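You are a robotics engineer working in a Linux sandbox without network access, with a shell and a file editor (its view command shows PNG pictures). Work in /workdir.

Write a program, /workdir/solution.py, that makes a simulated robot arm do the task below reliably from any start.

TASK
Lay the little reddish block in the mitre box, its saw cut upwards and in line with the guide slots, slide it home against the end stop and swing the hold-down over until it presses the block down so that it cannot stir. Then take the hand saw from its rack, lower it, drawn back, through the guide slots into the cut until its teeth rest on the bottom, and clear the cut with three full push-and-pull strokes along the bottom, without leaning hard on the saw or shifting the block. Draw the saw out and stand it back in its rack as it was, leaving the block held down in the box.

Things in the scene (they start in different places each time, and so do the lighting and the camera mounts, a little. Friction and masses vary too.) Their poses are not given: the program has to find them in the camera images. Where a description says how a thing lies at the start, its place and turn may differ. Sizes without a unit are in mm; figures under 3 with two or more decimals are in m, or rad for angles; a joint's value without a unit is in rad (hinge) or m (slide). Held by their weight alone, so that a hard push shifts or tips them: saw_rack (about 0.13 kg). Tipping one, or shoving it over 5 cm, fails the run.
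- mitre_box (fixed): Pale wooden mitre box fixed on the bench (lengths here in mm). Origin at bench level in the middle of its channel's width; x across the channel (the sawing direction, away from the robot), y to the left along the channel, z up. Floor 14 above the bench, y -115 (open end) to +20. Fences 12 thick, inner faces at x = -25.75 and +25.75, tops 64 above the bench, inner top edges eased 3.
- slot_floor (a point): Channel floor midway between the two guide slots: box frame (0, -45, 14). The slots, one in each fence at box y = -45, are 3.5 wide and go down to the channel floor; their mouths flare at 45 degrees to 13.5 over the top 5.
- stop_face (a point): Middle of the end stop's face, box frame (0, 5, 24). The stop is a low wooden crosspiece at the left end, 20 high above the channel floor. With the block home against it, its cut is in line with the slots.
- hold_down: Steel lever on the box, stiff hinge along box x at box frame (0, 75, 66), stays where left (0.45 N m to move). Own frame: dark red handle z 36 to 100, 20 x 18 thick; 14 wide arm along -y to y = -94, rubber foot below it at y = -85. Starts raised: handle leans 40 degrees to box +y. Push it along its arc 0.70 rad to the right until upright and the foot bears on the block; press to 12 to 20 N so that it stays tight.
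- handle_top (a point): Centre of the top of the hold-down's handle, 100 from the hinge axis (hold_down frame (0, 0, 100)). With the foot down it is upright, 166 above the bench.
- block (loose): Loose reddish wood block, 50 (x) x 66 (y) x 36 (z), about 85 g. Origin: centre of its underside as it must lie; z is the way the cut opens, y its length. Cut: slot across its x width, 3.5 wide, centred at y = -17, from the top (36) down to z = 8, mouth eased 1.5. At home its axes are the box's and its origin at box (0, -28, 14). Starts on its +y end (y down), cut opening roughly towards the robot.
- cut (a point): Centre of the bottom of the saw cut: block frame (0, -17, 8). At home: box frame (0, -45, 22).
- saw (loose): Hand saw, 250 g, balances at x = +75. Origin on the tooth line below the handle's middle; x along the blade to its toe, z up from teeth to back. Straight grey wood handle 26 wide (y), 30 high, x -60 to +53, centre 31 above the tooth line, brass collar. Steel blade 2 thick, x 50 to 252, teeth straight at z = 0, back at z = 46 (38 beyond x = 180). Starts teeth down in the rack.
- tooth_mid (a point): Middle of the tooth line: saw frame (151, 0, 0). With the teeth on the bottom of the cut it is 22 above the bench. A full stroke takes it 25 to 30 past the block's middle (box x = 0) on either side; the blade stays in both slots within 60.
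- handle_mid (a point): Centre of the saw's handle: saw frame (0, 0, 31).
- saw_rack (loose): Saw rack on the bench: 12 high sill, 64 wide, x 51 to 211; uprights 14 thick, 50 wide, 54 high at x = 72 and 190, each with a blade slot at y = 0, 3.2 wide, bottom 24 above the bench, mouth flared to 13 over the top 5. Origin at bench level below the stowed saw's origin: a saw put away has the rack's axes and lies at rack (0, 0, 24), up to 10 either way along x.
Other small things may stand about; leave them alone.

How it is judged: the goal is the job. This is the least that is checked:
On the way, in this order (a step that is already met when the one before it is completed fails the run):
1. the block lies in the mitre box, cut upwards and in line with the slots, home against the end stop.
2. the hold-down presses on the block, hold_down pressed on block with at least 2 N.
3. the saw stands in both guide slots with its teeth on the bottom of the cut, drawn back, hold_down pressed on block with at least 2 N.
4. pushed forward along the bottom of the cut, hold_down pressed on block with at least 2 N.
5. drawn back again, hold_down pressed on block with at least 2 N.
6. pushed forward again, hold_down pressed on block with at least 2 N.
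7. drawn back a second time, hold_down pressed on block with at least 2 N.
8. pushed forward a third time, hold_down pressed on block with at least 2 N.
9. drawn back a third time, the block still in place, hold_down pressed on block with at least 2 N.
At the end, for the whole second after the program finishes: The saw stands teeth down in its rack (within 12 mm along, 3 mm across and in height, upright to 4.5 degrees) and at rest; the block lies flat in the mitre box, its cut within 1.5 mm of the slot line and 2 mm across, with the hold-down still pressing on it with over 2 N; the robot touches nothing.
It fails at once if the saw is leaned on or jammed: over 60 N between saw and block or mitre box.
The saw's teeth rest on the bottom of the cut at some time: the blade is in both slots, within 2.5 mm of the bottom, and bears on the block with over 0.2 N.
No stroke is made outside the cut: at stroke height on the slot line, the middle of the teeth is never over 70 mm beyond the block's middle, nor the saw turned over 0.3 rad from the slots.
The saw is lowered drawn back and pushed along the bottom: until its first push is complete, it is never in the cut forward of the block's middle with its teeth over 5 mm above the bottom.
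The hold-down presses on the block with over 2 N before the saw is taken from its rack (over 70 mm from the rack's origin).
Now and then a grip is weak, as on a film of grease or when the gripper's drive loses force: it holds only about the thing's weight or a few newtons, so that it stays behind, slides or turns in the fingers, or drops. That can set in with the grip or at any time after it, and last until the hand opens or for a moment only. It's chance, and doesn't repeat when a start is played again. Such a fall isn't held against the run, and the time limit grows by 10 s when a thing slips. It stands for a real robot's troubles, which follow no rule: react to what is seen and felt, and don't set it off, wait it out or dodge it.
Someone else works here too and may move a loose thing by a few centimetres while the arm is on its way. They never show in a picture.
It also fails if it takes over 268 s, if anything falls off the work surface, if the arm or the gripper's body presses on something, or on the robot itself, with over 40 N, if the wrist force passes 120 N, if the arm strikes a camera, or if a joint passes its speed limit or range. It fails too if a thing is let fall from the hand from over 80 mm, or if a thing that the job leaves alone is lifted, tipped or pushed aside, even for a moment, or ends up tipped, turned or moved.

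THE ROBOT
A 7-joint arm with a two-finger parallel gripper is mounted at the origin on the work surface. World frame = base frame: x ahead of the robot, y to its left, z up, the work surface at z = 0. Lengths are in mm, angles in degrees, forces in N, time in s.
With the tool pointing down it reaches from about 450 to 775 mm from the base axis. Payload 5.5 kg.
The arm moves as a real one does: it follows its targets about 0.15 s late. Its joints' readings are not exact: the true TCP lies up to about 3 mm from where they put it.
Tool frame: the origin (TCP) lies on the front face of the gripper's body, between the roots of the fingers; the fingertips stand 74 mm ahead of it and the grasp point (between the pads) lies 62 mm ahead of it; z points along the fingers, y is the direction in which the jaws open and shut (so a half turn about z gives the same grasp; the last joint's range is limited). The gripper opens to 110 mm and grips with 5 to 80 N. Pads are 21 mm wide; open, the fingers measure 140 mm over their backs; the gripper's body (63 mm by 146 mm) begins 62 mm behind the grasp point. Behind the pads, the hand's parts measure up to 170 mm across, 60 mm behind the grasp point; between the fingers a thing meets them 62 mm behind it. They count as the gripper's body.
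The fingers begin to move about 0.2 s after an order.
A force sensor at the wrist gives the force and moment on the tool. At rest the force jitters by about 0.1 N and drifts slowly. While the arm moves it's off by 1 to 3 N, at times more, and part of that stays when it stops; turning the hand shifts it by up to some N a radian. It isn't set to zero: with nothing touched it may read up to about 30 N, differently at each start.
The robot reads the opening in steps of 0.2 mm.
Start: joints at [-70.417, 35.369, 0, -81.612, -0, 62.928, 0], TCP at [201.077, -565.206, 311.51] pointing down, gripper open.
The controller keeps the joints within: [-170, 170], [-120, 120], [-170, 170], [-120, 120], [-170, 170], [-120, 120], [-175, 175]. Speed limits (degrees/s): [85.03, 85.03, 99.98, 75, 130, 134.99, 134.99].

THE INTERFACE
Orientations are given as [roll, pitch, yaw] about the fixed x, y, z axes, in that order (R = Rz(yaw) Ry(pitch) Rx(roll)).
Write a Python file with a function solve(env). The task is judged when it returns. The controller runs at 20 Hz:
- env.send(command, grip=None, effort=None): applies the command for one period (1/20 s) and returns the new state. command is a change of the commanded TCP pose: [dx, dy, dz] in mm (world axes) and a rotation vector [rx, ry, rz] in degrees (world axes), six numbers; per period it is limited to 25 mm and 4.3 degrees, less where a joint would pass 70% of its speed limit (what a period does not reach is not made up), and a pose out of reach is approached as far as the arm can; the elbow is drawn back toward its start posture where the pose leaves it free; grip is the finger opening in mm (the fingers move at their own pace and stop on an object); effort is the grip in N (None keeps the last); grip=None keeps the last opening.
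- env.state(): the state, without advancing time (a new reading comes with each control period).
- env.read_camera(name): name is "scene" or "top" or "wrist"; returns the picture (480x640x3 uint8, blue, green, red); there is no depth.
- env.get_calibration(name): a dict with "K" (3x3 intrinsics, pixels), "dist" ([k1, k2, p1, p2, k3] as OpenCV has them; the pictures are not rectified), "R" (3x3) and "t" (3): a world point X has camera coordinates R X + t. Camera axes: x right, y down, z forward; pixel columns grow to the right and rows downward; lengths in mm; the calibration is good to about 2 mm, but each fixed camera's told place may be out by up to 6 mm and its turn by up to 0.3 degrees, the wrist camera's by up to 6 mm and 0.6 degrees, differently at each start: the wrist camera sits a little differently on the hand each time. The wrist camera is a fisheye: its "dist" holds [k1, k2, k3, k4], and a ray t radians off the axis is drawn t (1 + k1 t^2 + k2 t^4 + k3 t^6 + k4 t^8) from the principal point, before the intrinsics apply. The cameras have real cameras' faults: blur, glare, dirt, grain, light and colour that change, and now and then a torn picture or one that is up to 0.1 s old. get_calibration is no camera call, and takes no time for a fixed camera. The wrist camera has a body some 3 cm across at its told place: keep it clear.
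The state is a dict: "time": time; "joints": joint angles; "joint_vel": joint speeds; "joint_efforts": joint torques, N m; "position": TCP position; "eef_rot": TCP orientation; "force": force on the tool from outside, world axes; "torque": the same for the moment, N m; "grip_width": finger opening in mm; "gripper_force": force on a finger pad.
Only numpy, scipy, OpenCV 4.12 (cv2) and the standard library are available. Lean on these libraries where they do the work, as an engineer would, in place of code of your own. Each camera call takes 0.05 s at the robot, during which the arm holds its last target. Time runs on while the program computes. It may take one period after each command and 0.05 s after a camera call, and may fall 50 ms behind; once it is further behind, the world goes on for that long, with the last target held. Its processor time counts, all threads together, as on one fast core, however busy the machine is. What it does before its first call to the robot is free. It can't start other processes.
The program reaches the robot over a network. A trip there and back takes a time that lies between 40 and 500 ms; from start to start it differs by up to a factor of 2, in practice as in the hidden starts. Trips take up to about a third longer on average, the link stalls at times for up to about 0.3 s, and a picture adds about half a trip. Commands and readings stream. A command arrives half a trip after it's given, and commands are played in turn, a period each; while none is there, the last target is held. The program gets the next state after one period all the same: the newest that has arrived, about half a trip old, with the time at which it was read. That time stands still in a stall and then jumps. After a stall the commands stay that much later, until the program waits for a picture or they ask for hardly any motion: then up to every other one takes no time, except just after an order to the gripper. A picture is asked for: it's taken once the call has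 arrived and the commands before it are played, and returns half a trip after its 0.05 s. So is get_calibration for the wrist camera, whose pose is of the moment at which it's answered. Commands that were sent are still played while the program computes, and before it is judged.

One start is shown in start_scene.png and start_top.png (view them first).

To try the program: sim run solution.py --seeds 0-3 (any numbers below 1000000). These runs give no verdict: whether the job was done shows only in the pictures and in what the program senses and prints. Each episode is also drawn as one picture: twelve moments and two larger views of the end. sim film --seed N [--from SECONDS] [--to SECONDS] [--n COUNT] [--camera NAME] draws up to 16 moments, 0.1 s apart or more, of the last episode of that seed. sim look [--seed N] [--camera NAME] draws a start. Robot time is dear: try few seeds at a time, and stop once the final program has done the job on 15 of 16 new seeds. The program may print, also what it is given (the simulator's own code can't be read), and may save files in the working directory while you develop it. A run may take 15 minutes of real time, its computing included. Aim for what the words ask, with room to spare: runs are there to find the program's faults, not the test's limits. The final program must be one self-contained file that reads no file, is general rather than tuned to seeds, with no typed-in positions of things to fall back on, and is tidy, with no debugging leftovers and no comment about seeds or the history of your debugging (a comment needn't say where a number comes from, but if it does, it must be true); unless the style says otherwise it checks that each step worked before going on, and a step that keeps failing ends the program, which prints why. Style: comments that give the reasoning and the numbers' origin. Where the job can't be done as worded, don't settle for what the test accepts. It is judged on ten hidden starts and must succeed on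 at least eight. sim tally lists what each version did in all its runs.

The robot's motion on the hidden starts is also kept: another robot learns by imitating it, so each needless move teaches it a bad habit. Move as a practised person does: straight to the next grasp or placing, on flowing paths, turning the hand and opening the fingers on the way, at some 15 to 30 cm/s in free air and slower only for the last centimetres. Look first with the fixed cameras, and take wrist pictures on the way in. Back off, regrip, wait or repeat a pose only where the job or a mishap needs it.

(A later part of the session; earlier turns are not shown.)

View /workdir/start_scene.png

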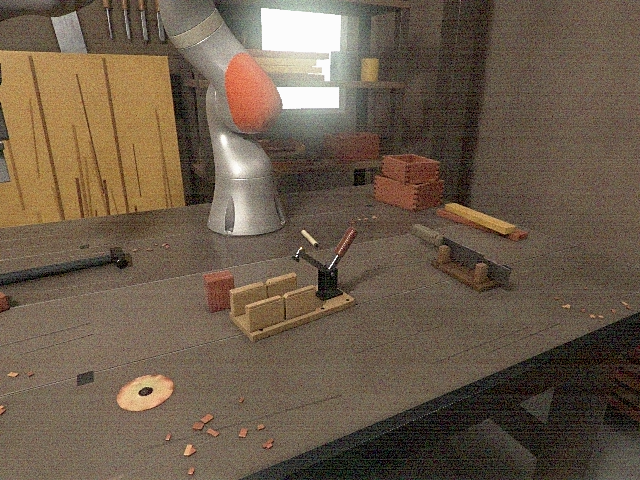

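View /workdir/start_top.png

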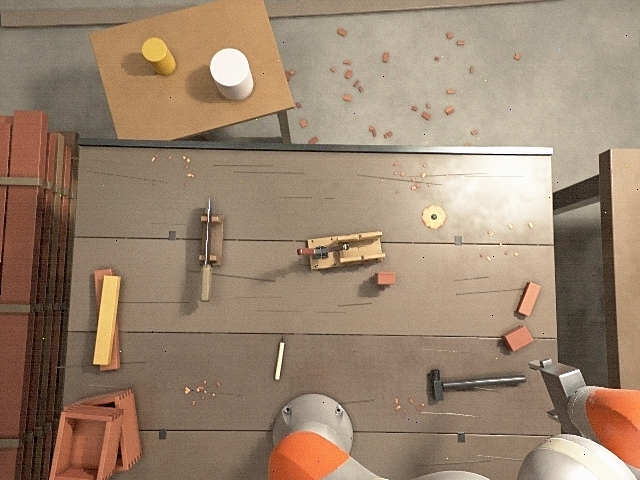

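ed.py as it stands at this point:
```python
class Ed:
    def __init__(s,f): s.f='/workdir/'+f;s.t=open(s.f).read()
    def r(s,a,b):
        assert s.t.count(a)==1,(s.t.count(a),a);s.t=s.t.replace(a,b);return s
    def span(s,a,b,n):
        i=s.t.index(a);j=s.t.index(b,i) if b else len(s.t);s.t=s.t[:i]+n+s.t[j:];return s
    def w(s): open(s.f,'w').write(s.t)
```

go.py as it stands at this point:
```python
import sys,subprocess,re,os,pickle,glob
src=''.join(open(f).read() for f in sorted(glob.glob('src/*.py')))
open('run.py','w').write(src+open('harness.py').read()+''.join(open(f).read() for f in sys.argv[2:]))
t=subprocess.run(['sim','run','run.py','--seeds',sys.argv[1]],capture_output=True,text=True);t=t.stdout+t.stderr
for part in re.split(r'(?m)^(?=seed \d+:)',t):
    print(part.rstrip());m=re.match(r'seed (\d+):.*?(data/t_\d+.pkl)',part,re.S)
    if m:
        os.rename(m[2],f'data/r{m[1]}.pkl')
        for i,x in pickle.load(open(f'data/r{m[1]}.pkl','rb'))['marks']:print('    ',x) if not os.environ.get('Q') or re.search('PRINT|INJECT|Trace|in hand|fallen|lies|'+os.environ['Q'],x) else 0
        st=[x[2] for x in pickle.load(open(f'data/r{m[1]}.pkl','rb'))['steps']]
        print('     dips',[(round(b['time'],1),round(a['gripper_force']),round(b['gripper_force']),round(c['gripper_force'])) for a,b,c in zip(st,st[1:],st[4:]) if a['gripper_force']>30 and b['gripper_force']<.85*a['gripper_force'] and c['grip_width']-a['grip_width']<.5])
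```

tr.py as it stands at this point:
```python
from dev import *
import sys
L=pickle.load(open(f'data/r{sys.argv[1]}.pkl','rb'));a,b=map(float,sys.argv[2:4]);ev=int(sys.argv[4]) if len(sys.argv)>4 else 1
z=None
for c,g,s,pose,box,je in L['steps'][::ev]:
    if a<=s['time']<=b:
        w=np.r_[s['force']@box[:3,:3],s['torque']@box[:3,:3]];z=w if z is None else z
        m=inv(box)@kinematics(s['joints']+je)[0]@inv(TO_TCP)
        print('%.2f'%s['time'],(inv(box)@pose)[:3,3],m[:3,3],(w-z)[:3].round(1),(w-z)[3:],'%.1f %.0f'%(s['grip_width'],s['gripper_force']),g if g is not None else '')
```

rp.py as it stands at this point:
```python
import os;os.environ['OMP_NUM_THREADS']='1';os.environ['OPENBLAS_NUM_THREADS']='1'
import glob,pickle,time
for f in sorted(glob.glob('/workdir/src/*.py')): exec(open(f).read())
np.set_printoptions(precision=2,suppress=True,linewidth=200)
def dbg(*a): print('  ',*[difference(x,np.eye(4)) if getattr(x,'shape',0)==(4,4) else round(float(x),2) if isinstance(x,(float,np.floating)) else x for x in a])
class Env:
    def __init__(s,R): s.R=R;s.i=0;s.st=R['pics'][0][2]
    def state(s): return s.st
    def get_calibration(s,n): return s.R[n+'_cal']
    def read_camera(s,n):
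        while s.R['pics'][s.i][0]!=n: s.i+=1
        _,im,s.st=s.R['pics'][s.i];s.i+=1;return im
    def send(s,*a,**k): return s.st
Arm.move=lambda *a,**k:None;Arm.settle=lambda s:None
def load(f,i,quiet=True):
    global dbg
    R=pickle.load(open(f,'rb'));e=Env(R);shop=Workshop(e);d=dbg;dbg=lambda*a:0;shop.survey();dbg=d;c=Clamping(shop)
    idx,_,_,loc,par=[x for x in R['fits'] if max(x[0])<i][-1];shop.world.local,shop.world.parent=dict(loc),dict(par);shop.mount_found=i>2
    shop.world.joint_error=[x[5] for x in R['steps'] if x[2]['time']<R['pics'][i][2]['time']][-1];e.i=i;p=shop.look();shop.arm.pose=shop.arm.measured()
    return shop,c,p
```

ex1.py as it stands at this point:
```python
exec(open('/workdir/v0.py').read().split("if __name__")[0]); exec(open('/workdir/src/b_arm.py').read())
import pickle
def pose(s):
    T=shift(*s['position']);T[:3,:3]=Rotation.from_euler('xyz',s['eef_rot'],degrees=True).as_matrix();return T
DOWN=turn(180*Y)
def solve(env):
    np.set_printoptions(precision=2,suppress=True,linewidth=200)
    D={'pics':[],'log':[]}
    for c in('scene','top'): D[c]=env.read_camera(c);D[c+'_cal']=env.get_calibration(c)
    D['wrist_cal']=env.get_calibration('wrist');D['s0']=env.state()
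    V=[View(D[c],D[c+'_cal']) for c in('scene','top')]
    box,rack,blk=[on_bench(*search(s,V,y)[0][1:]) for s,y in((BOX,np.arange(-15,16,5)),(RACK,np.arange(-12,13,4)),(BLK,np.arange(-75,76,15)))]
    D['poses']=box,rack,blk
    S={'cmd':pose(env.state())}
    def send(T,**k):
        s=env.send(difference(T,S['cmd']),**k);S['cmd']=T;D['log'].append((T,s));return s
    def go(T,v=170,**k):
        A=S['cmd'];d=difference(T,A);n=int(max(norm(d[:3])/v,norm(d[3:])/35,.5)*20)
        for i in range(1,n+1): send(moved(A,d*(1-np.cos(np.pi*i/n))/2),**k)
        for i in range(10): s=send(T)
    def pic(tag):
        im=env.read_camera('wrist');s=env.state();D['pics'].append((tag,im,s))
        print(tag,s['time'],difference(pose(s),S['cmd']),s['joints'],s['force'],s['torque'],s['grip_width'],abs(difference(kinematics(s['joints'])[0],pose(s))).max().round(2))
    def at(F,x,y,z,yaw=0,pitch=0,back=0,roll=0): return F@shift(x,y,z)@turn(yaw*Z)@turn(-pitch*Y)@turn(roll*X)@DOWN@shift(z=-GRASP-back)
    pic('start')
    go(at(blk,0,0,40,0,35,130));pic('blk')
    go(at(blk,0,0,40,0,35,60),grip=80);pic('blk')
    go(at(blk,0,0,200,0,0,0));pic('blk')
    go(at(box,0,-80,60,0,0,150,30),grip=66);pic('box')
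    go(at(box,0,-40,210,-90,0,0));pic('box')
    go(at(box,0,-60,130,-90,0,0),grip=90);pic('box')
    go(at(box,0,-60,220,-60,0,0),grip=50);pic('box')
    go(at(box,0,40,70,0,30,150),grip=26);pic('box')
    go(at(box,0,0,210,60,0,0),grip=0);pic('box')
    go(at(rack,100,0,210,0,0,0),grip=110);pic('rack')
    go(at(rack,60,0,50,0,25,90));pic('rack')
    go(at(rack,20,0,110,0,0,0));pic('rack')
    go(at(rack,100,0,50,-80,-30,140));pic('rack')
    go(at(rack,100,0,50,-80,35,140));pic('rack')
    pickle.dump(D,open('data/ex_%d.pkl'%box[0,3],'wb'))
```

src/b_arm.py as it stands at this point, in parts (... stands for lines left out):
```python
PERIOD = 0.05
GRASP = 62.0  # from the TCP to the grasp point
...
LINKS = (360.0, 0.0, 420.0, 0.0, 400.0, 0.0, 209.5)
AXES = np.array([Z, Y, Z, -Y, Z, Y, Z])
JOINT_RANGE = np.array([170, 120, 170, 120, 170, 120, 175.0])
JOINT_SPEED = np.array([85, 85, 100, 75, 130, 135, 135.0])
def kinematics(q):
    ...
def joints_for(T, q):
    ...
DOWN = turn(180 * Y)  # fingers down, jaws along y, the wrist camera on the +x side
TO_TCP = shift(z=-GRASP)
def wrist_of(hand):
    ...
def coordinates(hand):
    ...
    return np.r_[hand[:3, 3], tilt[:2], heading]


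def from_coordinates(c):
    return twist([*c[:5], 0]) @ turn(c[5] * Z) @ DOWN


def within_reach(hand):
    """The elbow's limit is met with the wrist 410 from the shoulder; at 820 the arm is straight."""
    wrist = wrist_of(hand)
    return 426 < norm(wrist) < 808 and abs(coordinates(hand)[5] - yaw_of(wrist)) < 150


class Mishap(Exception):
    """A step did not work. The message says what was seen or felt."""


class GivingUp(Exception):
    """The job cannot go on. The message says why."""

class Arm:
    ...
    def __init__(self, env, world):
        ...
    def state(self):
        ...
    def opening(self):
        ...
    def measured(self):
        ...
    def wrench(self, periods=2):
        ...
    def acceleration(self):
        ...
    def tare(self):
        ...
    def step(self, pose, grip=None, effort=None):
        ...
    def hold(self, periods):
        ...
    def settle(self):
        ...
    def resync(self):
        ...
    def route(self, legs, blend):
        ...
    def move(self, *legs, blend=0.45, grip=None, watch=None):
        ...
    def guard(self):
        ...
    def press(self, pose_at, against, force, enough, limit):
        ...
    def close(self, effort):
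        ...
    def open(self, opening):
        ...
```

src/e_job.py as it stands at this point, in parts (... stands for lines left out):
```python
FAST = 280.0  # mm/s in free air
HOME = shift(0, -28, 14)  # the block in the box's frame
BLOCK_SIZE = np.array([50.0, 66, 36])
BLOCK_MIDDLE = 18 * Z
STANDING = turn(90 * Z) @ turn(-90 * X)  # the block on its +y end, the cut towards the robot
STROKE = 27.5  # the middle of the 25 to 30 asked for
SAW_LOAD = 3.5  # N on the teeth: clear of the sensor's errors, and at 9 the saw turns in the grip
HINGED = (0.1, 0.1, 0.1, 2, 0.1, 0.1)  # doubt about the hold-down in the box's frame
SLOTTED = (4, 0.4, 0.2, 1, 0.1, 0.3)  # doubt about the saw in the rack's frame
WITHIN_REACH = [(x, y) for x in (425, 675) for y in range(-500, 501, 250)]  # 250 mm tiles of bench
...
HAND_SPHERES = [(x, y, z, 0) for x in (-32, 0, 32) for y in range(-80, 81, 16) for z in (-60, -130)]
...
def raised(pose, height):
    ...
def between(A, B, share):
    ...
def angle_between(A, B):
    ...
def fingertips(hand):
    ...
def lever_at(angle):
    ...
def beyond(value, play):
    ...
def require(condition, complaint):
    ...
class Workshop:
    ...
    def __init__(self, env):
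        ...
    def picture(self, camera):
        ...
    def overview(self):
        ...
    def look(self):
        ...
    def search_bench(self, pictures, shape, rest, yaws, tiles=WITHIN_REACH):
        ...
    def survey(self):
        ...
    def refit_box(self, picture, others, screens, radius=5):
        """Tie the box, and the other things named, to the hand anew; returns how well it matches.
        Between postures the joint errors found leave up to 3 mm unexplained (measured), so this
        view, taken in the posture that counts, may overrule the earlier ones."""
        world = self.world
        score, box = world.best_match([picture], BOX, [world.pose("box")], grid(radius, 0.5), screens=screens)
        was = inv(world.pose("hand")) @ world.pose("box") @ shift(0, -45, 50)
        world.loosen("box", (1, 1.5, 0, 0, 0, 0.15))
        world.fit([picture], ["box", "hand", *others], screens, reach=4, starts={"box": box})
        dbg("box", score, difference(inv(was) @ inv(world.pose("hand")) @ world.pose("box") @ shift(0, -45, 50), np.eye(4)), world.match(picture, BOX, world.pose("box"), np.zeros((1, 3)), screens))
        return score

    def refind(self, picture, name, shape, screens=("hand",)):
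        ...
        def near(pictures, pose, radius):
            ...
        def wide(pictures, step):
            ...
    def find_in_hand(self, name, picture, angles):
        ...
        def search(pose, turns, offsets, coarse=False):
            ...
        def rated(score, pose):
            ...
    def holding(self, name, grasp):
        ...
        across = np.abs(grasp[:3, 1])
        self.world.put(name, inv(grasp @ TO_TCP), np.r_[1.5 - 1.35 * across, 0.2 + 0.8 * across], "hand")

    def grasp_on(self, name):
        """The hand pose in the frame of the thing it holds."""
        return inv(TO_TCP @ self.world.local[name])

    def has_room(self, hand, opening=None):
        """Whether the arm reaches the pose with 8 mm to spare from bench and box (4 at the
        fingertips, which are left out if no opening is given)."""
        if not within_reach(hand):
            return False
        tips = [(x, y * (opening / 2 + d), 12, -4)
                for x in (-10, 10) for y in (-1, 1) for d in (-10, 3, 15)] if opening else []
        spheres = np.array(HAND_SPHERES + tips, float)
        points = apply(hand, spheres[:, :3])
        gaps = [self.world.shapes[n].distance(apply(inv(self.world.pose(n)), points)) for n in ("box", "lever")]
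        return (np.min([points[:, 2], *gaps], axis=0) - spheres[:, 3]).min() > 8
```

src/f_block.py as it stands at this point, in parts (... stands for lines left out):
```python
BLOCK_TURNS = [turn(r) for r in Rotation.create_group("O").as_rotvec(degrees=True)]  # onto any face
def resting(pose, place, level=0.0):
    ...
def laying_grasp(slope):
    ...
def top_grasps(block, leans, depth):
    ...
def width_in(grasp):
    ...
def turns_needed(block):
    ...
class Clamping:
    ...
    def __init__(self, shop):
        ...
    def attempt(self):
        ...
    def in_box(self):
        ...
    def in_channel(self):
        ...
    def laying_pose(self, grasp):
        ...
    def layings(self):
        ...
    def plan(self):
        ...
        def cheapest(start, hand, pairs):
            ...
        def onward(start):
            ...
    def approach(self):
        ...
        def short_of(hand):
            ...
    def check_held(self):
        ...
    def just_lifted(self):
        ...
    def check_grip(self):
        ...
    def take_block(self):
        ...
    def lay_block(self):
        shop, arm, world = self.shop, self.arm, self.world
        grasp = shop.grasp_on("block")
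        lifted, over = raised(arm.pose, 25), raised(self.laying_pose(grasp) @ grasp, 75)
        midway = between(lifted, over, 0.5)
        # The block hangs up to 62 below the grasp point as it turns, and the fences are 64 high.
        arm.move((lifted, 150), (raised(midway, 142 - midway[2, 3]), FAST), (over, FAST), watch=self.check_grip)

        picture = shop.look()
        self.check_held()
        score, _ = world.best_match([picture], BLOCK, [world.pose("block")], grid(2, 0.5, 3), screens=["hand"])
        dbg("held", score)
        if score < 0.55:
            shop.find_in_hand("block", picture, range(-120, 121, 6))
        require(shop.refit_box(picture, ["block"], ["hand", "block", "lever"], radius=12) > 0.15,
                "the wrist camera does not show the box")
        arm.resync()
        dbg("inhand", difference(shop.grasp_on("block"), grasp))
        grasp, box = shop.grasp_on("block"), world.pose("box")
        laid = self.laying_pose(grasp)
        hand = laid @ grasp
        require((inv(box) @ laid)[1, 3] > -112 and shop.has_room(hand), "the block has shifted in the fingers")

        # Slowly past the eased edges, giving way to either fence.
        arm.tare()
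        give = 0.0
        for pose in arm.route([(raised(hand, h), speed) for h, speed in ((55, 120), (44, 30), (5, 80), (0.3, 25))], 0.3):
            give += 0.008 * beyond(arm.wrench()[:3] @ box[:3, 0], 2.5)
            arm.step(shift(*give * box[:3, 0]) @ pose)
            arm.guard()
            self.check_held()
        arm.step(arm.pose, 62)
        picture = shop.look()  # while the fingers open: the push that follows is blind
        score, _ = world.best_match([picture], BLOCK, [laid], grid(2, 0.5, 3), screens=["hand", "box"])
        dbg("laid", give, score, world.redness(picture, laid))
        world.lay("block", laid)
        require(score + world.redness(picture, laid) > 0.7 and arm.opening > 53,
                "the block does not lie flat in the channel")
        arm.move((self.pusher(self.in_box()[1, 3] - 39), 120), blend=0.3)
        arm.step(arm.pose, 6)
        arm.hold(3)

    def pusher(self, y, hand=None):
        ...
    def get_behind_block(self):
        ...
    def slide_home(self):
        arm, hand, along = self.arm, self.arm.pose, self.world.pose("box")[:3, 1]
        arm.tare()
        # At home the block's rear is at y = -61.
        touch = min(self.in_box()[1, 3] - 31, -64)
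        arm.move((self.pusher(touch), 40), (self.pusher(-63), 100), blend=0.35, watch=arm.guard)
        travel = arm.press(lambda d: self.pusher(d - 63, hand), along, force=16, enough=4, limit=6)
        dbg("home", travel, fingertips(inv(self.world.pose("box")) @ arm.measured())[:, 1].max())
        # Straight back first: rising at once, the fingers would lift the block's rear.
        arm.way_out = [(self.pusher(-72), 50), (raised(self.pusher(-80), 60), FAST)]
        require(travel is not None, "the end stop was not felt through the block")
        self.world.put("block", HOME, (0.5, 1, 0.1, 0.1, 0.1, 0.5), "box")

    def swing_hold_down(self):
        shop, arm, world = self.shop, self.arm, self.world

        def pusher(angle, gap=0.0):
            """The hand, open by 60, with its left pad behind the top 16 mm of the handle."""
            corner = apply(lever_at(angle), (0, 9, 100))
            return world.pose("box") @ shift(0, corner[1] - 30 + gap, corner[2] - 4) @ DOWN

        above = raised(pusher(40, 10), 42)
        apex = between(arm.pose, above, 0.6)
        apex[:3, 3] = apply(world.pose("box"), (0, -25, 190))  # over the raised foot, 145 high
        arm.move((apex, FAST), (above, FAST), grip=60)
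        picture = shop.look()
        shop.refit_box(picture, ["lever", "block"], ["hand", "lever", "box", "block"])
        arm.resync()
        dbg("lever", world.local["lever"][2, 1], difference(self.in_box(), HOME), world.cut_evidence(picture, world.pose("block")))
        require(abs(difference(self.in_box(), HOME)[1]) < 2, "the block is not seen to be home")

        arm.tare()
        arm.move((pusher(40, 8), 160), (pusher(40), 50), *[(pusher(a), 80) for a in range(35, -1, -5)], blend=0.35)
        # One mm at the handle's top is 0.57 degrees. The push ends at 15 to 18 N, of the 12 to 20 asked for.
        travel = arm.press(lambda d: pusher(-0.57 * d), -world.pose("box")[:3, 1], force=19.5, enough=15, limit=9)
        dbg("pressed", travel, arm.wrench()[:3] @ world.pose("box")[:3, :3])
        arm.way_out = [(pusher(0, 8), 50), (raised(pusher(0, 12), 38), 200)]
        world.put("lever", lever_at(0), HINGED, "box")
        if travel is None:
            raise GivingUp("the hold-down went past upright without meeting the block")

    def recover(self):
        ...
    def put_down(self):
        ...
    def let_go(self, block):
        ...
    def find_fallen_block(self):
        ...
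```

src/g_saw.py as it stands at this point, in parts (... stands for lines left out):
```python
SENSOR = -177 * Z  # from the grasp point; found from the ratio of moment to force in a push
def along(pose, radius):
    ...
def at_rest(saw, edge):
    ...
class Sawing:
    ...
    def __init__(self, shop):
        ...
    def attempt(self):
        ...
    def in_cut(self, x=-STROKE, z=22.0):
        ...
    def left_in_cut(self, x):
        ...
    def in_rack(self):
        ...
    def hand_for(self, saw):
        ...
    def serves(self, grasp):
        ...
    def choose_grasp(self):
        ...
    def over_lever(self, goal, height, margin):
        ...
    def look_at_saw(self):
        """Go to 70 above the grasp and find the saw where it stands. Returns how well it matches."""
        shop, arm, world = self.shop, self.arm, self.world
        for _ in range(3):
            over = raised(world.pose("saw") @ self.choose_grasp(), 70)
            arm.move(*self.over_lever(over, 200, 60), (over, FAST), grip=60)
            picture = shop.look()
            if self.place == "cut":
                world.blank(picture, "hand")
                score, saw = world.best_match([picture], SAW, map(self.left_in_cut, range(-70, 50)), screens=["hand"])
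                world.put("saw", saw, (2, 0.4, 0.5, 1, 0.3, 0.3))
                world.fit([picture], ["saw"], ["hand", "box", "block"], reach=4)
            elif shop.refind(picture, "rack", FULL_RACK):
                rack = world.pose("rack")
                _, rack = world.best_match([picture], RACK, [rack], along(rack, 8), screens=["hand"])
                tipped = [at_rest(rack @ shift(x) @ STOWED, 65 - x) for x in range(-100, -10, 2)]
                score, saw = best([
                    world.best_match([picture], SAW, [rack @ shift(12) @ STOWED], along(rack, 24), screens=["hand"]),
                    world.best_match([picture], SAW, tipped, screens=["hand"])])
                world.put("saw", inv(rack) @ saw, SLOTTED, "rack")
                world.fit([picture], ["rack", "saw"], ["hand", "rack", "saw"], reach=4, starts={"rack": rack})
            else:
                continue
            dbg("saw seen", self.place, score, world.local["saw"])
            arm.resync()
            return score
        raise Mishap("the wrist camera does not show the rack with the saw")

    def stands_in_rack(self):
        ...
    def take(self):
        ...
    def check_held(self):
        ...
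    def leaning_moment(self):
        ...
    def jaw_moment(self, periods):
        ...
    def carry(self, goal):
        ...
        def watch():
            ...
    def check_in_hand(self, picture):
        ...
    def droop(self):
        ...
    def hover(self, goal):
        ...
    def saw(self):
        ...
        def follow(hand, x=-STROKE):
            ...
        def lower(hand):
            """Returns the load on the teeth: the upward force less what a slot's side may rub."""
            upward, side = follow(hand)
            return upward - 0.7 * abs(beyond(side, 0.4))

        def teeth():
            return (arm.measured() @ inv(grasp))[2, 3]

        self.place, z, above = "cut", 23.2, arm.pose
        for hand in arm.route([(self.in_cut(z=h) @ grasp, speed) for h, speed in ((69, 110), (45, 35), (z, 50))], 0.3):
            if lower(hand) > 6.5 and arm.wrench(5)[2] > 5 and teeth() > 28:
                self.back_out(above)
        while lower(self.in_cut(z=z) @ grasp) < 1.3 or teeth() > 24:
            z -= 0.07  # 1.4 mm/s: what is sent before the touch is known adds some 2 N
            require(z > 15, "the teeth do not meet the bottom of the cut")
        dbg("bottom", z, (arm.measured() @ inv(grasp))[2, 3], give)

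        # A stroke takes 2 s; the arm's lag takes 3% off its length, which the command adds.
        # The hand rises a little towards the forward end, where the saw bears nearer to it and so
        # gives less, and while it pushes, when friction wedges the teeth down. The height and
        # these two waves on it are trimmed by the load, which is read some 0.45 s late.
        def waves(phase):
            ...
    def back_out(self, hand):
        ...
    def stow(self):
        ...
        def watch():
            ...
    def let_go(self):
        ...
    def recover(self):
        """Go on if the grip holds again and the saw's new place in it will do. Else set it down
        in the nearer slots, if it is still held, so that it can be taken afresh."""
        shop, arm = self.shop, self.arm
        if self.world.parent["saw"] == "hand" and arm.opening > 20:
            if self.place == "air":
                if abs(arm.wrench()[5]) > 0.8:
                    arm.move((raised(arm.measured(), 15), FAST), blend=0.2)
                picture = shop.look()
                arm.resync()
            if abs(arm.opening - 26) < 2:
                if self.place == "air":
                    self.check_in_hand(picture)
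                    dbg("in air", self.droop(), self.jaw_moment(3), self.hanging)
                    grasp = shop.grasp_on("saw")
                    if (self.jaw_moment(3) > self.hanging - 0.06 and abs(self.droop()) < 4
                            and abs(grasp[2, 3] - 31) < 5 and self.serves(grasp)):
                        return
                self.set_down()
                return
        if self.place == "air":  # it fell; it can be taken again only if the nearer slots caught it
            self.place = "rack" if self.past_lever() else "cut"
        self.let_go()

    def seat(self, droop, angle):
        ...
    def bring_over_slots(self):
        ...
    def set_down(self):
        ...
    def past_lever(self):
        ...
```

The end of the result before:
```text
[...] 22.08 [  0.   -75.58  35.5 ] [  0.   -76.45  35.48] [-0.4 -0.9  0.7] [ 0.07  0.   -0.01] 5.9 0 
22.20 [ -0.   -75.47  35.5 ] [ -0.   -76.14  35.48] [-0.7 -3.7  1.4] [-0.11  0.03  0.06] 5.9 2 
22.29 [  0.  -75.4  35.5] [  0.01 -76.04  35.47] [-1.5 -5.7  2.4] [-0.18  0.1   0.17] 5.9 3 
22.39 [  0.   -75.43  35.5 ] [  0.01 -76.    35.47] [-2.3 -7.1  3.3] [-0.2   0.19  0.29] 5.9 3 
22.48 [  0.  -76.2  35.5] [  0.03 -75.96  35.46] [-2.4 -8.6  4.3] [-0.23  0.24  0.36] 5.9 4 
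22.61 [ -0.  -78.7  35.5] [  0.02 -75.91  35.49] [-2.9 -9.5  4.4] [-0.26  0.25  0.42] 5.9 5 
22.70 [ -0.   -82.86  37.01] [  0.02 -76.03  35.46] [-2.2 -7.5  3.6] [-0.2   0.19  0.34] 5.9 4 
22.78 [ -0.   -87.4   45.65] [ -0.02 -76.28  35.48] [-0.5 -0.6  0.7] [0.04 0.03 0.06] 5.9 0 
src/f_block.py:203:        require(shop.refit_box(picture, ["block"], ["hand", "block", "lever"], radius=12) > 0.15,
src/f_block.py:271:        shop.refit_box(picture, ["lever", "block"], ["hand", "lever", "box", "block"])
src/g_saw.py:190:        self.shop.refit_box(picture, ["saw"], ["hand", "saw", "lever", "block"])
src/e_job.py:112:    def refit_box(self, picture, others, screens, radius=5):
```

```bash
cd /workdir && python3 - <<'E'
from ed import Ed
Ed('src/b_arm.py').span('def within_reach','class Mishap','''def within_reach(hand, slack=0):
    """The elbow's limit is met with the wrist 410 from the shoulder; at 820 the arm is straight."""
    wrist = wrist_of(hand)
    return 426 - slack < norm(wrist) < 808 + slack and abs(coordinates(hand)[5] - yaw_of(wrist)) < 150 + slack


''').w()
Ed('src/e_job.py').r('''        Between postures the joint errors found leave up to 3 mm unexplained (measured), so this
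        view, taken in the posture that counts, may overrule the earlier ones."""''','''        Glare and the arm's errors make views disagree by up to 3 mm (measured), so this one,
        taken in the posture that counts, may overrule the earlier ones."""''').r('''    def has_room(self, hand, opening=None):
        """Whether the arm reaches the pose with 8 mm to spare from bench and box (4 at the
        fingertips, which are left out if no opening is given)."""
        if not within_reach(hand):''','''    def has_room(self, hand, opening=None, slack=0):
        """Whether the arm reaches the pose with 8 mm to spare from bench and box (4 at the
        fingertips, which are left out if no opening is given). Slack gives up some of that
        margin, so that a pose once planned is not refused after a small correction."""
        if not within_reach(hand, slack):''').r('.min() > 8','.min() > 8 - slack').w()
Ed('src/f_block.py').r('''        require((inv(box) @ laid)[1, 3] > -112 and shop.has_room(hand), "the block has shifted in the fingers")''','''        # Its middle must come to lie on the floor, which begins at y = -115.
        require((inv(box) @ laid)[1, 3] > -112 and shop.has_room(hand, slack=7), "the block has shifted in the fingers")''').r('''        dbg("home", travel, fingertips(inv(self.world.pose("box")) @ arm.measured())[:, 1].max())
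''','''        stopped = fingertips(inv(self.world.pose("box")) @ arm.measured())[:, 1].max()
        dbg("home", travel, stopped)
''').r('''        self.world.put("block", HOME,''','''        # Touch tells where the stop is better than sight does; the fingers give some 0.3 mm.
        self.world.local["box"] = self.world.pose("box") @ shift(y=stopped + 60.7)
        self.world.put("block", HOME,''').r('''        picture = shop.look()
        shop.refit_box(picture, ["lever", "block"], ["hand", "lever", "box", "block"])
''','''        picture, things = shop.look(), ["box", "lever", "block", "hand"]
        world.fit([picture], things, things)
''').r('''        require(abs(difference(self.in_box(), HOME)[1]) < 2, "the block is not seen to be home")
''','''        require(abs(difference(self.in_box(), HOME)[1]) < 2.5 and world.cut_evidence(picture, world.pose("block")) > -0.3,
                "the block's cut is not seen in line with the slots")
''').span('''        arm.move((pusher(40, 8), 160)''','''        dbg("pressed"''','''        swing = [(pusher(angle), 80) for angle in np.linspace(35, 0.7, 8)]  # stops short of the block
        arm.move((pusher(40, 8), 160), (pusher(40), 50), *swing, blend=0.35)
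        # One mm at the handle's top is 0.57 degrees. The push ends at 15 to 18 N, of the 12 to 20 asked for.
        travel = arm.press(lambda d: pusher(0.7 - 0.57 * d), -world.pose("box")[:3, 1], force=19.5, enough=15, limit=10)
''').w()
Ed('src/g_saw.py').span('''        self.place, z, above = "cut"''','''        dbg("bottom"''','''        def touch_down(z):
            while lower(self.in_cut(z=z) @ grasp) < 1.3 or teeth() > 24:
                z -= 0.07  # 1.4 mm/s: what is sent before the touch is known adds some 2 N
                require(z > 14, "the teeth do not meet the bottom of the cut")
            return z

        self.place, above = "cut", arm.pose
        for hand in arm.route([(self.in_cut(z=h) @ grasp, speed) for h, speed in ((69, 110), (45, 35), (23.2, 50))], 0.3):
            if lower(hand) > 6.5 and arm.wrench(5)[2] > 5 and teeth() > 28:
                self.back_out(above)
        z = touch_down(23.2)
        if z < 19.8:
            # The touch comes at 21.1 as a rule. A knock at the slots' mouths has turned the saw
            # toe up, so that it bears on the block's near edge, 133 from the grip: level it.
            grasp, = swivelled(grasp, 0 * X, [np.degrees((21.1 - z) / 133)], Y)
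            self.shop.holding("saw", grasp)
            for hand in arm.route([(self.in_cut(z=22.7) @ grasp, 8)], 0.4):
                lower(hand)
            z = touch_down(22.7)
''').w()
E
python3 go.py 11,14,15,16,17
```

```text

seed 11: ran (62.42 s, 1.82 s of it while the program computed)
  peaks (forces smoothed over 0.04 s; joint_speed as a share of its limit): {'wrist_N': 20.15, 'joint_speed': 0.57}
  printed:
    data/t_539800.pkl
     1.1 box 0.52 [574.37  15.9 ] -8.0
     1.3 rack 0.38 [444.6  250.71] -6.4
     1.5 block 0.61 [ 432. -315.] 90.0
     4.3 refind block 0.84 0.84 0.84 [ 2.97  1.57 -2.  ]
     4.3 red 0.93
     5.3 grasp [ 415.52 -312.26   58.01   -0.     -0.     -3.82] False
     8.4 grasp [ 412.58 -312.84   58.      6.79  -34.33   11.18] True
     11.9 held 0.88
     11.9 box 0.5 [ 3.57  1.37 -0.03  0.    0.    0.01] [0.49]
     11.9 inhand [ 0.01 -0.53  0.77 -0.17 -0.    0.01]
     14.1 laid 0.0 0.49 0.93
     17.2 home 2.18 -61.72
     20.5 lever -0.66 [ 0.    1.1  -0.01 -0.    0.    0.04] -0.7
     20.5 PRINT clamping the block: the block's cut is not seen in line with the slots
     22.2 fallen 0.25 [569.72   7.73  25.  ] [np.float64(0.38), np.float64(0.47)]
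     24.1 view 0.81 0.86
     25.8 view 0.77 0.89
     25.8 lies [ 1.95  0.    0.   -2.43] [-0.  0.  1.] [ -0.49 -26.54  14.    -0.     0.     1.  ]
     31.3 home 3.45 -60.25
     34.2 lever -0.66 [-0.   -0.58  0.01 -0.01  0.    0.03] 0.7
     37.9 pressed 2.58 [ 3.33 15.28 -3.1 ]
     40.4 refind rack 0.62 0.6 0.62 [ 1.5 -1.5  0. ]
     40.4 saw seen rack 0.75 [ 5.75 -0.21 23.99  0.82 -0.    0.07]
     42.0 gripped [475.14 248.11  54.97   0.22   1.99  -6.31] [-0.   -0.13  0.71 -0.02  0.02  0.01]
     44.5 carried 0.19 0.17 0.2 0.23
     45.2 held saw 0.77 0.56
     45.2 box 0.69 [-0.   -0.3   0.04  0.   -0.01 -0.  ] [0.71]
     45.2 over cut [-4.18  0.49 -0.02 -0.18  0.04  0.12]
     48.1 bottom 21.38 21.88 0.0
     50.1 stroke [1.9 3.  3.7 3.5 2.6 2.6 3.8 3.6 3.5 2.9] [21.49  0.21  0.3 ] 0.0
     52.1 stroke [3.2 2.9 3.1 3.3 3.6 2.6 4.1 4.3 3.7 4.1] [21.49  0.25  0.29] 0.0
     54.1 stroke [3.4 3.3 3.2 3.3 3.2 3.  3.5 4.5 2.9 4.2] [21.47  0.27  0.3 ] 0.0
     56.6 carried 0.07 0.05 0.07 0.09
     57.5 held saw 0.8 0.8
     57.6 refind rack 0.65 0.65 0.65 [ 0.   -0.75  0.  ]
     57.6 over rack [ 0.2   0.16  0.04 -0.07  0.   -0.22]
     61.0 refind rack 0.68 0.66 0.68 [ 5.25 -0.75  0.  ]
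     61.0 saw seen rack 0.74 [ 5.66 -0.12 23.99  0.5  -0.    0.05]
     61.0 PRINT Done: the block is held down, the cut has had three strokes and the saw is in its rack.
     dips []
seed 14: ran (53.58 s, 1.34 s of it while the program computed)
  peaks (forces smoothed over 0.04 s; joint_speed as a share of its limit): {'wrist_N': 25.59, 'joint_speed': 0.65}
  printed:
    data/t_517214.pkl
     1.6 box 0.49 [ 680.88 -130.06] 6.5
     1.7 rack 0.39 [397.08 369.98] 2.4
     1.9 block 0.58 [ 597.34 -281.03] 75.0
     5.4 refind block 0.89 0.89 0.89 [-1.76 -3.98 -3.  ]
     5.4 red 0.93
     6.3 grasp [ 576.33 -276.81   58.01  -18.34  -62.36  -16.39] True
     11.2 held 0.59
     11.2 box 0.57 [-0.44 -4.42  0.03 -0.   -0.   -0.08] [0.51]
     11.2 inhand [ 0.01 -0.28  0.2   0.04  0.01  0.01]
     13.6 laid 0.0 0.52 0.95
     16.4 home 0.9 -59.67
     19.8 lever -0.65 [ 0.   -0.07  0.   -0.    0.    0.02] 0.6
     23.9 pressed 3.49 [ 1.28 15.29  2.88]
     28.1 refind rack 0.62 0.63 0.62 [ 3.09 -5.42  1.  ]
     28.1 saw seen rack 0.61 [-0.07 -0.16 23.99 -1.58  0.   -0.  ]
     29.9 gripped [422.09 358.65  54.98   0.    -0.01   3.85] [-0.36 -0.39  1.71 -0.05 -0.04 -0.  ]
     33.2 carried 0.13 0.11 0.14 0.16
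     34.3 held saw 0.74 0.73
     34.3 box 0.56 [-0.2  -0.24  0.04  0.    0.   -0.02] [0.57]
     34.3 over cut [-0.24 -0.16  0.1  -0.03 -0.01  0.04]
     37.5 bottom 20.96 21.54 0.0
     39.5 stroke [2.  3.1 4.1 4.3 5.  3.7 4.7 6.3 3.  3.8] [21.33  0.26  0.35] 0.0
     41.5 stroke [3.7 3.2 2.9 4.2 3.8 3.1 2.9 3.8 2.5 2.8] [21.29  0.26  0.37] 0.0
     43.5 stroke [3.3 2.9 3.1 3.8 3.8 3.  3.6 3.7 2.8 3.6] [21.28  0.27  0.36] 0.0
     46.9 carried 0.0 -0.04 -0.0 0.05
     48.2 held saw 0.75 0.74
     48.3 refind rack 0.62 0.62 0.62 [0. 0. 0.]
     48.3 over rack [ 0.17  0.42  0.01 -0.02 -0.01 -0.24]
     52.0 refind rack 0.66 0.65 0.66 [0.   0.75 0.  ]
     52.0 saw seen rack 0.65 [-0.14 -0.11 23.99 -1.06  0.01  0.07]
     52.0 PRINT Done: the block is held down, the cut has had three strokes and the saw is in its rack.
     dips []
seed 15: ran (48.77 s, 1.33 s of it while the program computed)
  peaks (forces smoothed over 0.04 s; joint_speed as a share of its limit): {'wrist_N': 20.61, 'joint_speed': 0.56}
  printed:
    data/t_530263.pkl
     1.2 box 0.56 [576.2   -5.07] -7.0
     1.4 rack 0.42 [500.23 202.7 ] -4.0
     1.5 block 0.65 [ 592.39 -284.28] 120.0
     4.7 refind block 0.76 0.76 0.76 [-3.18 -0.46  1.  ]
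     4.7 red 0.95
     5.6 grasp [ 570.32 -296.31   58.     19.    -29.4    32.88] True
     10.0 held 0.72
     10.1 box 0.58 [-0.88 -2.3   0.1   0.01  0.01 -0.06] [0.6]
     10.1 inhand [ 0.02  0.33  0.36 -0.08  0.    0.01]
     12.5 laid 0.0 0.48 0.93
     16.5 home 3.64 -60.03
     19.7 lever -0.65 [ 0.   -0.49  0.01 -0.01  0.    0.06] 0.6
     23.3 pressed 2.48 [ 2.92 15.24 -3.74]
     25.7 refind rack 0.74 0.74 0.74 [0.75 0.   0.  ]
     25.7 saw seen rack 0.7 [-0.36  0.01 23.95 -1.43  0.01 -0.04]
     27.4 gripped [519.78 196.    54.93   0.19   4.01  -2.7 ] [-0.43 -0.8   1.47 -0.12  0.06 -0.01]
     29.9 carried 0.25 0.19 0.22 0.25
     30.7 held saw 0.83 0.8
     30.7 box 0.73 [ 0.16  0.3   0.03 -0.    0.01  0.  ] [0.71]
     30.7 over cut [-8.01  1.49  0.11 -0.02 -0.02  0.06]
     34.1 bottom 20.68 21.28 0.0
     36.1 stroke [2.1 3.6 4.4 4.9 3.4 4.9 6.  6.7 3.6 4.5] [21.14  0.28  0.33] 0.0
     38.1 stroke [3.8 3.7 2.6 2.9 2.9 2.7 2.3 3.3 4.2 2.5] [21.03  0.27  0.31] 0.0
     40.1 stroke [3.3 3.7 3.1 3.5 3.4 4.  3.3 4.3 4.7 3.9] [21.05  0.3   0.3 ] 0.0
     42.6 carried 0.14 0.08 0.13 0.15
     43.6 held saw 0.81 0.8
     43.8 refind rack 0.71 0.71 0.71 [0. 0. 0.]
     43.8 over rack [ 0.39  0.01  0.    0.02 -0.01  0.09]
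     47.3 refind rack 0.68 0.68 0.68 [0. 0. 0.]
     47.3 saw seen rack 0.63 [-0.44 -0.18 23.97 -0.58  0.    0.1 ]
     47.3 PRINT Done: the block is held down, the cut has had three strokes and the saw is in its rack.
     dips [(6.9, 45, 5, 45)]
seed 16: ran (53.13 s, 1.52 s of it while the program computed)
  peaks (forces smoothed over 0.04 s; joint_speed as a share of its limit): {'wrist_N': 19.13, 'joint_speed': 0.57}; upsets: ['block was moved 20 mm at 3.0 s']
  printed:
    data/t_548993.pkl
     1.4 box 0.39 [618.26  30.  ] -1.5
     1.6 rack 0.24 [404.4  221.29] 5.2
     1.7 block 0.41 [ 419.89 -284.97] 96.0
     4.6 refind block 0.79 0.82 0.79 [ 8.87 -5.74  3.  ]
     4.6 red 0.84
     5.6 grasp [ 407.27 -294.09   58.      0.     -0.      9.06] False
     8.8 grasp [ 404.54 -295.32   58.     14.27  -31.96   24.06] True
     12.9 held 0.87
     12.9 box 0.56 [-4.82 -4.98  0.12  0.01  0.    0.04] [0.59]
     13.0 inhand [ 0.04  0.27  1.7  -0.4  -0.02  0.03]
     15.2 laid 0.0 0.47 0.94
     20.3 home 5.54 -58.3
     23.6 lever -0.66 [ 0.   -0.69  0.01 -0.    0.    0.03] 0.7
     27.5 pressed 2.86 [ 4.53 15.1  -1.86]
     30.2 refind rack 0.67 0.67 0.67 [-1.67  3.17 -1.  ]
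     30.2 saw seen rack 0.68 [-5.49 -0.02 23.96 -1.38  0.01 -0.08]
     31.9 gripped [409.53 225.01  54.95   0.    -0.01   5.63] [ 0.65 -0.42  0.42 -0.06 -0.04 -0.03]
     34.3 carried 0.13 0.1 0.12 0.16
     35.2 held saw 0.78 0.74
     35.2 box 0.59 [-0.14 -1.    0.05 -0.    0.   -0.06] [0.6]
     35.2 over cut [ 0.09 -0.71  0.1   0.09 -0.04  0.02]
     38.5 bottom 20.96 21.52 -0.16
     40.5 stroke [2.4 3.2 3.9 4.5 4.7 4.5 5.  5.9 3.4 3.3] [21.35  0.26  0.36] -0.18
     42.5 stroke [3.1 2.7 2.4 3.  3.7 3.3 3.1 4.4 3.3 3.7] [21.29  0.3   0.36] -0.19
     44.5 stroke [3.2 3.4 3.1 3.2 3.6 3.2 3.3 3.3 3.3 3.4] [21.26  0.31  0.36] -0.19
     46.9 carried 0.0 -0.04 0.01 0.05
     48.0 held saw 0.79 0.79
     48.1 refind rack 0.69 0.69 0.69 [0. 0. 0.]
     48.1 over rack [ 0.37 -0.03  0.05  0.08 -0.01  0.04]
     51.6 refind rack 0.62 0.62 0.62 [0. 0. 0.]
     51.6 saw seen rack 0.52 [-5.38 -0.12 24.    1.92  0.    0.06]
     51.6 PRINT Done: the block is held down, the cut has had three strokes and the saw is in its rack.
     dips []
seed 17: ran (59.07 s, 1.52 s of it while the program computed)
  peaks (forces smoothed over 0.04 s; joint_speed as a share of its limit): {'wrist_N': 57.67, 'joint_speed': 0.56}
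  printed:
    data/t_525509.pkl
seed 11 drawn, picture: /workdir/pics/film_62_11.png
seed 14 drawn, picture: /workdir/pics/film_62_14.png
seed 15 drawn, picture: /workdir/pics/film_62_15.png
seed 16 drawn, picture: /workdir/pics/film_62_16.png
seed 17 drawn, picture: /workdir/pics/film_62_17.png
5 run
     1.3 box 0.58 [566.34 -71.01] -2.0
     1.5 rack 0.48 [420. 402.] 0.0
     1.6 block 0.59 [ 435.3  -261.75] 45.0
     4.6 refind block 0.9 0.91 0.9 [-0.79 -4.39 -3.  ]
     4.6 red 0.96
     5.6 grasp [ 425.51 -252.02   58.01   -0.     -0.    -50.97] False
     9.3 grasp [ 425.83 -249.04   58.    -34.8     3.64  -95.97] True
     10.2 PRINT clamping the block: the grip on the block is weak
     13.3 refind block 0.9 0.9 0.9 [-0.34  0.79 -1.  ]
     13.3 red 0.96
     14.2 grasp [ 425.48 -248.46   58.01  -34.75    4.12  -96.76] True
     18.3 held 0.96
     18.3 box 0.63 [ 1.16 -4.23  0.02 -0.01  0.   -0.05] [0.6]
     18.3 inhand [ 0.03 -0.31 -0.97  0.21  0.01  0.02]
     20.6 laid 0.0 0.64 0.93
     24.3 home 3.22 -60.73
     27.5 lever -0.67 [-0.   -0.27  0.    0.   -0.   -0.04] 0.6
     31.2 pressed 2.79 [ 3.33 15.35 -2.89]
     34.8 refind rack 0.71 0.71 0.71 [ 0.05 -4.68  1.  ]
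     34.8 saw seen rack 0.74 [ 3.13 -0.21 24.    0.86  0.   -0.01]
     36.5 gripped [447.1  390.6   54.99   0.    -0.02   2.06] [-0.35 -0.17 -0.02 -0.06 -0.02  0.  ]
     39.5 carried 0.13 0.12 0.15 0.18
     40.5 held saw 0.84 0.7
     40.5 box 0.69 [-0.2   0.41 -0.01  0.   -0.01  0.05] [0.7]
     40.5 over cut [-0.07  0.53 -0.04 -0.13  0.02  0.16]
     43.5 bottom 21.38 21.86 -0.1
     45.5 stroke [1.8 3.  3.6 3.9 3.5 3.  3.5 4.2 3.1 3.7] [21.56  0.2   0.32] -0.18
     47.5 stroke [3.6 3.5 3.  3.7 3.6 3.4 3.7 4.6 2.9 3.1] [21.54  0.22  0.33] -0.19
     49.5 stroke [4.4 2.7 4.  3.1 3.7 3.6 3.  4.  4.9 3.1] [21.58  0.23  0.33] -0.21
     52.7 carried 0.0 -0.03 -0.0 0.02
     53.8 held saw 0.83 0.83
     53.9 refind rack 0.75 0.75 0.75 [0. 0. 0.]
     53.9 over rack [ 0.37  0.52  0.08 -0.06 -0.01 -0.28]
     57.6 refind rack 0.72 0.72 0.72 [ 0.   -0.75  0.  ]
     57.6 saw seen rack 0.75 [ 3.32 -0.12 24.    1.39  0.    0.07]
     57.6 PRINT Done: the block is held down, the cut has had three strokes and the saw is in its rack.
     dips [(7.3, 45, 11, 45), (10.1, 45, 34, 10), (10.2, 34, 11, 10)]
```

```bash
cd /workdir && python3 tr.py 17 6.4 11.6 2 | cut -c1-150; cat > st.py <<'E'
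from rp import *
import sys
for sd in sys.argv[1:]:
    R=pickle.load(open(f'data/r{sd}.pkl','rb'));S=[x[2] for x in R['steps']];print(sd)
    for n,im,s in R['pics']:
        if n=='wrist':
            T,J=kinematics(s['joints']);b=[x for x in S if x['time']<s['time']][-1];a=[x for x in S if x['time']>s['time']][0]
            print('  t %.2f before %.2f after %.2f'%(s['time'],b['time']-s['time'],a['time']-s['time']),'v',(J@s['joint_vel'])[:3],'d_before',difference(kinematics(b['joints'])[0],T)[:3],'d_after',difference(kinematics(a['joints'])[0],T))
E
python3 st.py 11 12 16
```

```text
6.43 [-138.11 -184.41   59.39] [-138.12 -184.42   58.02] [0. 0. 0.] [0. 0. 0.] 49.8 45 
6.54 [-138.11 -184.41   62.65] [-138.06 -184.43   58.06] [ 0.   0.1 -0. ] [-0.    0.01  0.01] 49.8 45 
6.63 [-138.11 -184.41   64.02] [-138.09 -184.42   58.03] [0.2 0.  0.2] [0.   0.02 0.01] 49.8 45 
6.72 [-138.11 -184.41   64.02] [-138.11 -184.42   58.07] [ 0.1 -0.1 -1.6] [-0.01 -0.02  0.01] 49.8 45 
6.81 [-138.11 -184.41   64.01] [-138.17 -184.4    58.5 ] [-0.2 -0.3 -2.9] [-0.01 -0.06  0.  ] 49.8 45 
6.94 [-138.11 -184.41   64.01] [-138.2  -184.41   61.26] [ 1.1 -0.5 -2.8] [ 0.01 -0.01  0.01] 49.8 45 
7.03 [-138.11 -184.41   63.87] [-138.17 -184.41   62.96] [ 0.  -0.6 -2.5] [ 0.02 -0.03  0.01] 49.8 45 
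7.13 [-138.11 -184.41   62.64] [-138.2  -184.37   63.64] [-0.1 -0.7 -3.4] [ 0.04 -0.04  0.02] 49.8 45 
7.23 [-138.11 -184.41   60.23] [-138.23 -184.36   63.83] [ 0.1  0.  -1.5] [ 0.04 -0.02  0.08] 49.8 45 
7.33 [-138.11 -184.41   58.68] [-138.23 -184.37   63.87] [ 1.1  0.4 -3. ] [ 0.04 -0.03  0.1 ] 50.0 8 
7.42 [-138.11 -184.41   58.41] [-138.21 -184.37   63.82] [ 0.8 -0.5  0.8] [-0.17  0.17  0.13] 49.8 45 66.00436300133956
7.53 [-138.11 -184.41   58.41] [-137.78 -184.7    63.63] [-1.8  0.6 41.7] [0.19 1.1  0.37] 49.8 45 
7.62 [-138.11 -184.41   58.41] [-137.36 -184.86   62.74] [-4.8  1.4 55.4] [0.41 1.1  0.51] 49.8 45 
7.72 [-138.11 -184.41   58.41] [-137.17 -185.01   60.9 ] [-3.1 -0.3 49.4] [0.22 0.74 0.51] 49.8 45 
7.83 [-138.11 -184.41   58.41] [-137.12 -184.99   59.98] [-2.2  0.1 50.2] [0.17 0.94 0.47] 49.8 45 
7.94 [-138.11 -184.41   58.41] [-137.15 -185.01   59.71] [-4.2  1.3 56.3] [0.27 0.95 0.56] 49.8 45 
8.03 [-138.11 -184.41   58.41] [-137.93 -184.51   58.68] [ 0.7 -0.3 -1.9] [ 0.08 -0.01  0.15] 61.2 0 
8.14 [-138.11 -184.37   58.41] [-138.11 -184.43   58.41] [ 0.8 -0.6 -1.4] [ 0.05 -0.05  0.15] 65.7 0 
8.23 [-138.1  -184.21   58.38] [-138.09 -184.39   58.38] [ 0.8 -0.6 -1.3] [ 0.06 -0.04  0.13] 65.9 0 
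8.34 [-138.07 -183.92   58.35] [-138.11 -184.43   58.41] [ 0.7 -0.3 -1.4] [ 0.04 -0.04  0.16] 66.1 0 
8.43 [-138.05 -183.62   58.3 ] [-138.12 -184.38   58.39] [ 0.5 -0.6 -1.6] [ 0.06 -0.05  0.15] 66.1 0 
8.47 [-138.03 -183.32   58.27] [-138.11 -184.41   58.39] [ 0.5 -0.6 -1.5] [ 0.05 -0.04  0.15] 66.1 0 
8.63 [-138.01 -183.04   58.23] [-138.24 -184.56   58.31] [ 0.3 -1.7 -1.3] [ 0.06 -0.05  0.15] 66.1 0 
8.70 [-137.99 -182.76   58.19] [-138.34 -184.41   58.13] [ 1.3 -0.4 -2.2] [ 0.1  -0.01  0.15] 66.1 0 
8.83 [-137.97 -182.47   58.15] [-138.49 -183.87   57.77] [ 1.2  0.2 -1.6] [ 0.23 -0.01  0.14] 66.1 0 
8.94 [-137.95 -182.17   58.11] [-138.53 -183.45   57.56] [ 0.1 -0.7 -1.6] [ 0.32 -0.02  0.13] 66.1 0 
9.03 [-137.92 -181.86   58.07] [-138.55 -183.11   57.45] [ 1.2 -1.4 -2. ] [ 0.39 -0.03  0.09] 66.1 0 
9.12 [-137.9  -181.58   58.03] [-138.55 -182.84   57.33] [ 1.3 -0.8 -1.7] [ 0.46 -0.04  0.1 ] 66.1 0 
9.20 [-137.89 -181.44   58.01] [-138.58 -182.54   57.24] [ 0.8  0.2 -2.3] [ 0.52 -0.06  0.09] 66.1 0 
9.32 [-137.89 -181.42   58.01] [-138.6  -182.23   57.11] [ 1.3 -0.5 -2.2] [ 0.63 -0.07  0.07] 66.1 0 0
9.44 [-137.89 -181.42   58.01] [-138.65 -181.79   56.89] [ 0.7 -1.1 -2.2] [ 0.71 -0.06  0.03] 66.1 0 
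9.53 [-137.89 -181.42   58.01] [-138.44 -181.47   56.99] [ 0.9 -0.8 -2.3] [ 0.77 -0.06  0.04] 66.1 0 
9.62 [-137.89 -181.42   58.01] [-138.3  -181.23   57.21] [ 0.3 -0.5 -2.6] [ 0.85 -0.07  0.02] 66.1 0 
9.72 [-137.89 -181.42   58.01] [-138.   -181.15   57.64] [ 0.5 -0.8 -2.8] [ 0.88 -0.05  0.  ] 66.1 0 
9.83 [-137.89 -181.42   58.01] [-137.93 -181.24   57.83] [ 0.9 -1.2 -2.4] [ 0.88 -0.04  0.  ] 66.1 0 
9.93 [-137.89 -181.42   58.01] [-137.86 -181.36   57.94] [ 1.7 -0.8 -1.6] [ 0.98  0.37 -0.3 ] 49.8 36 
10.04 [-137.89 -181.42   58.01] [-137.91 -181.38   57.95] [ 0.7 -0.7 -3.1] [ 0.97 -0.08 -0.  ] 49.8 45 
10.12 [-137.89 -181.42   58.15] [-137.93 -181.4    57.97] [ 0.8 -1.  -3.1] [ 0.97 -0.07  0.02] 49.8 34 
10.24 [-137.89 -181.42   60.46] [-137.89 -181.39   57.96] [ 0.9 -1.  -3.1] [ 0.99 -0.09 -0.01] 50.0 10 
10.33 [-137.86 -181.4    63.48] [-137.88 -181.42   57.99] [ 0.8 -1.1 -2.9] [ 0.97 -0.09  0.  ] 50.0 10 
10.43 [-137.87 -181.41   63.63] [-137.88 -181.4    57.97] [ 0.7 -1.  -2.8] [ 0.97 -0.08 -0.01] 50.0 10 
10.53 [-137.89 -181.42   61.87] [-137.89 -181.39   58.1 ] [ 0.8 -1.2 -3.3] [ 1.  -0.1  0. ] 50.0 10 
10.62 [-137.89 -181.42   59.31] [-137.95 -181.35   59.36] [ 0.8 -0.6 -3.9] [ 1.01 -0.08  0.  ] 50.0 10 
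10.73 [-137.89 -181.42   58.53] [-137.87 -181.39   62.14] [ 0.7 -0.7 -2.5] [ 0.95 -0.08  0.01] 50.0 10 
10.83 [-137.89 -181.42   58.51] [-137.86 -181.39   63.12] [ 0.8 -1.  -2.7] [ 0.96 -0.07 -0.01] 50.0 10 
10.93 [-137.89 -181.42   58.51] [-137.84 -181.42   62.43] [ 0.8 -0.6 -2.7] [ 0.94 -0.06 -0.01] 50.0 10 
11.00 [-137.89 -181.42   58.51] [-137.84 -181.37   61.18] [ 1.2 -0.5 -3.3] [ 0.98 -0.08 -0.02] 50.0 10 
11.13 [-137.89 -181.42   58.51] [-137.85 -181.41   59.23] [ 1.7  0.  -1.6] [ 0.87 -0.09  0.02] 50.0 10 
11.22 [-137.89 -181.42   58.51] [-137.88 -181.42   58.73] [ 1.2 -0.2 -1.3] [ 0.85 -0.1   0.03] 50.0 10 
11.30 [-137.89 -181.42   58.51] [-137.89 -181.4    58.57] [ 1.3  0.  -1.3] [ 0.85 -0.07  0.  ] 50.0 10 
11.44 [-137.89 -181.42   58.51] [-137.93 -181.4    58.49] [ 0.8 -0.6 -2.1] [ 0.86 -0.08  0.01] 71.8 0 
11.54 [-137.89 -181.42   59.02] [-137.85 -181.4    58.5 ] [ 1.1 -0.8 -2.2] [ 0.84 -0.07  0.01] 73.6 0 
11
  t 4.20 before -0.49 after 0.22 v [-0.17  0.25  0.44] d_before [-0.37 -0.41  0.22] d_after [ 0.01  0.   -0.02 -0.    0.    0.  ]
  t 11.88 before -0.32 after 0.11 v [ 0.04  0.53 -0.49] d_before [-0.24 -0.19  0.11] d_after [ 0.01 -0.03  0.   -0.    0.    0.  ]
  t 14.08 before -0.39 after 0.05 v [0.01 0.03 0.06] d_before [-0.02 -0.01  0.84] d_after [ 0.   -0.01 -0.   -0.   -0.    0.  ]
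  t 20.48 before -0.45 after 0.02 v [-0.71  0.37 -0.95] d_before [-0.04 -0.78  0.1 ] d_after [-0.   -0.06 -0.02 -0.    0.    0.  ]
  t 21.45 before -0.32 after 0.84 v [0.1  0.66 0.17] d_before [ 0.06 -0.04  0.02] d_after [ 0.03  0.02 -0.01  0.   -0.   -0.  ]
  t 24.03 before -0.33 after 0.11 v [-0.56  0.03 -0.74] d_before [0.17 0.46 0.03] d_after [-0.01 -0.03  0.04 -0.   -0.   -0.  ]
  t 25.81 before -0.30 after 0.10 v [ 0.04  0.85 -0.36] d_before [0.05 0.33 0.07] d_after [ 0.01  0.01  0.03 -0.   -0.    0.  ]
  t 34.24 before -0.33 after 0.05 v [ 0.03 -0.07  0.44] d_before [-0.12 -0.26 -0.05] d_after [-0.02  0.06 -0.01 -0.    0.    0.  ]
  t 40.26 before -0.37 after 0.20 v [-0.45 -0.29 -0.58] d_before [ 0.1  -0.41  0.23] d_after [-0.04  0.   -0.03 -0.    0.01  0.  ]
  t 45.17 before -0.32 after 0.05 v [ 0.56  0.81 -0.07] d_before [0.01 0.19 0.33] d_after [0.   0.03 0.   0.   0.   0.01]
  t 57.52 before -0.46 after 0.17 v [0.17 0.29 0.77] d_before [-0.28 -0.57  0.39] d_after [ 0.04  0.01  0.01  0.   -0.01 -0.  ]
Traceback (most recent call last):
  File "/workdir/st.py", line 7, in <module>
    T,J=kinematics(s['joints']);b=[x for x in S if x['time']<s['time']][-1];a=[x for x in S if x['time']>s['time']][0]
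                                                                              ~~~~~~~~~~~~~~~~~~~~~~~~~~~~~~~~~~~~~^^^
IndexError: list index out of range
```

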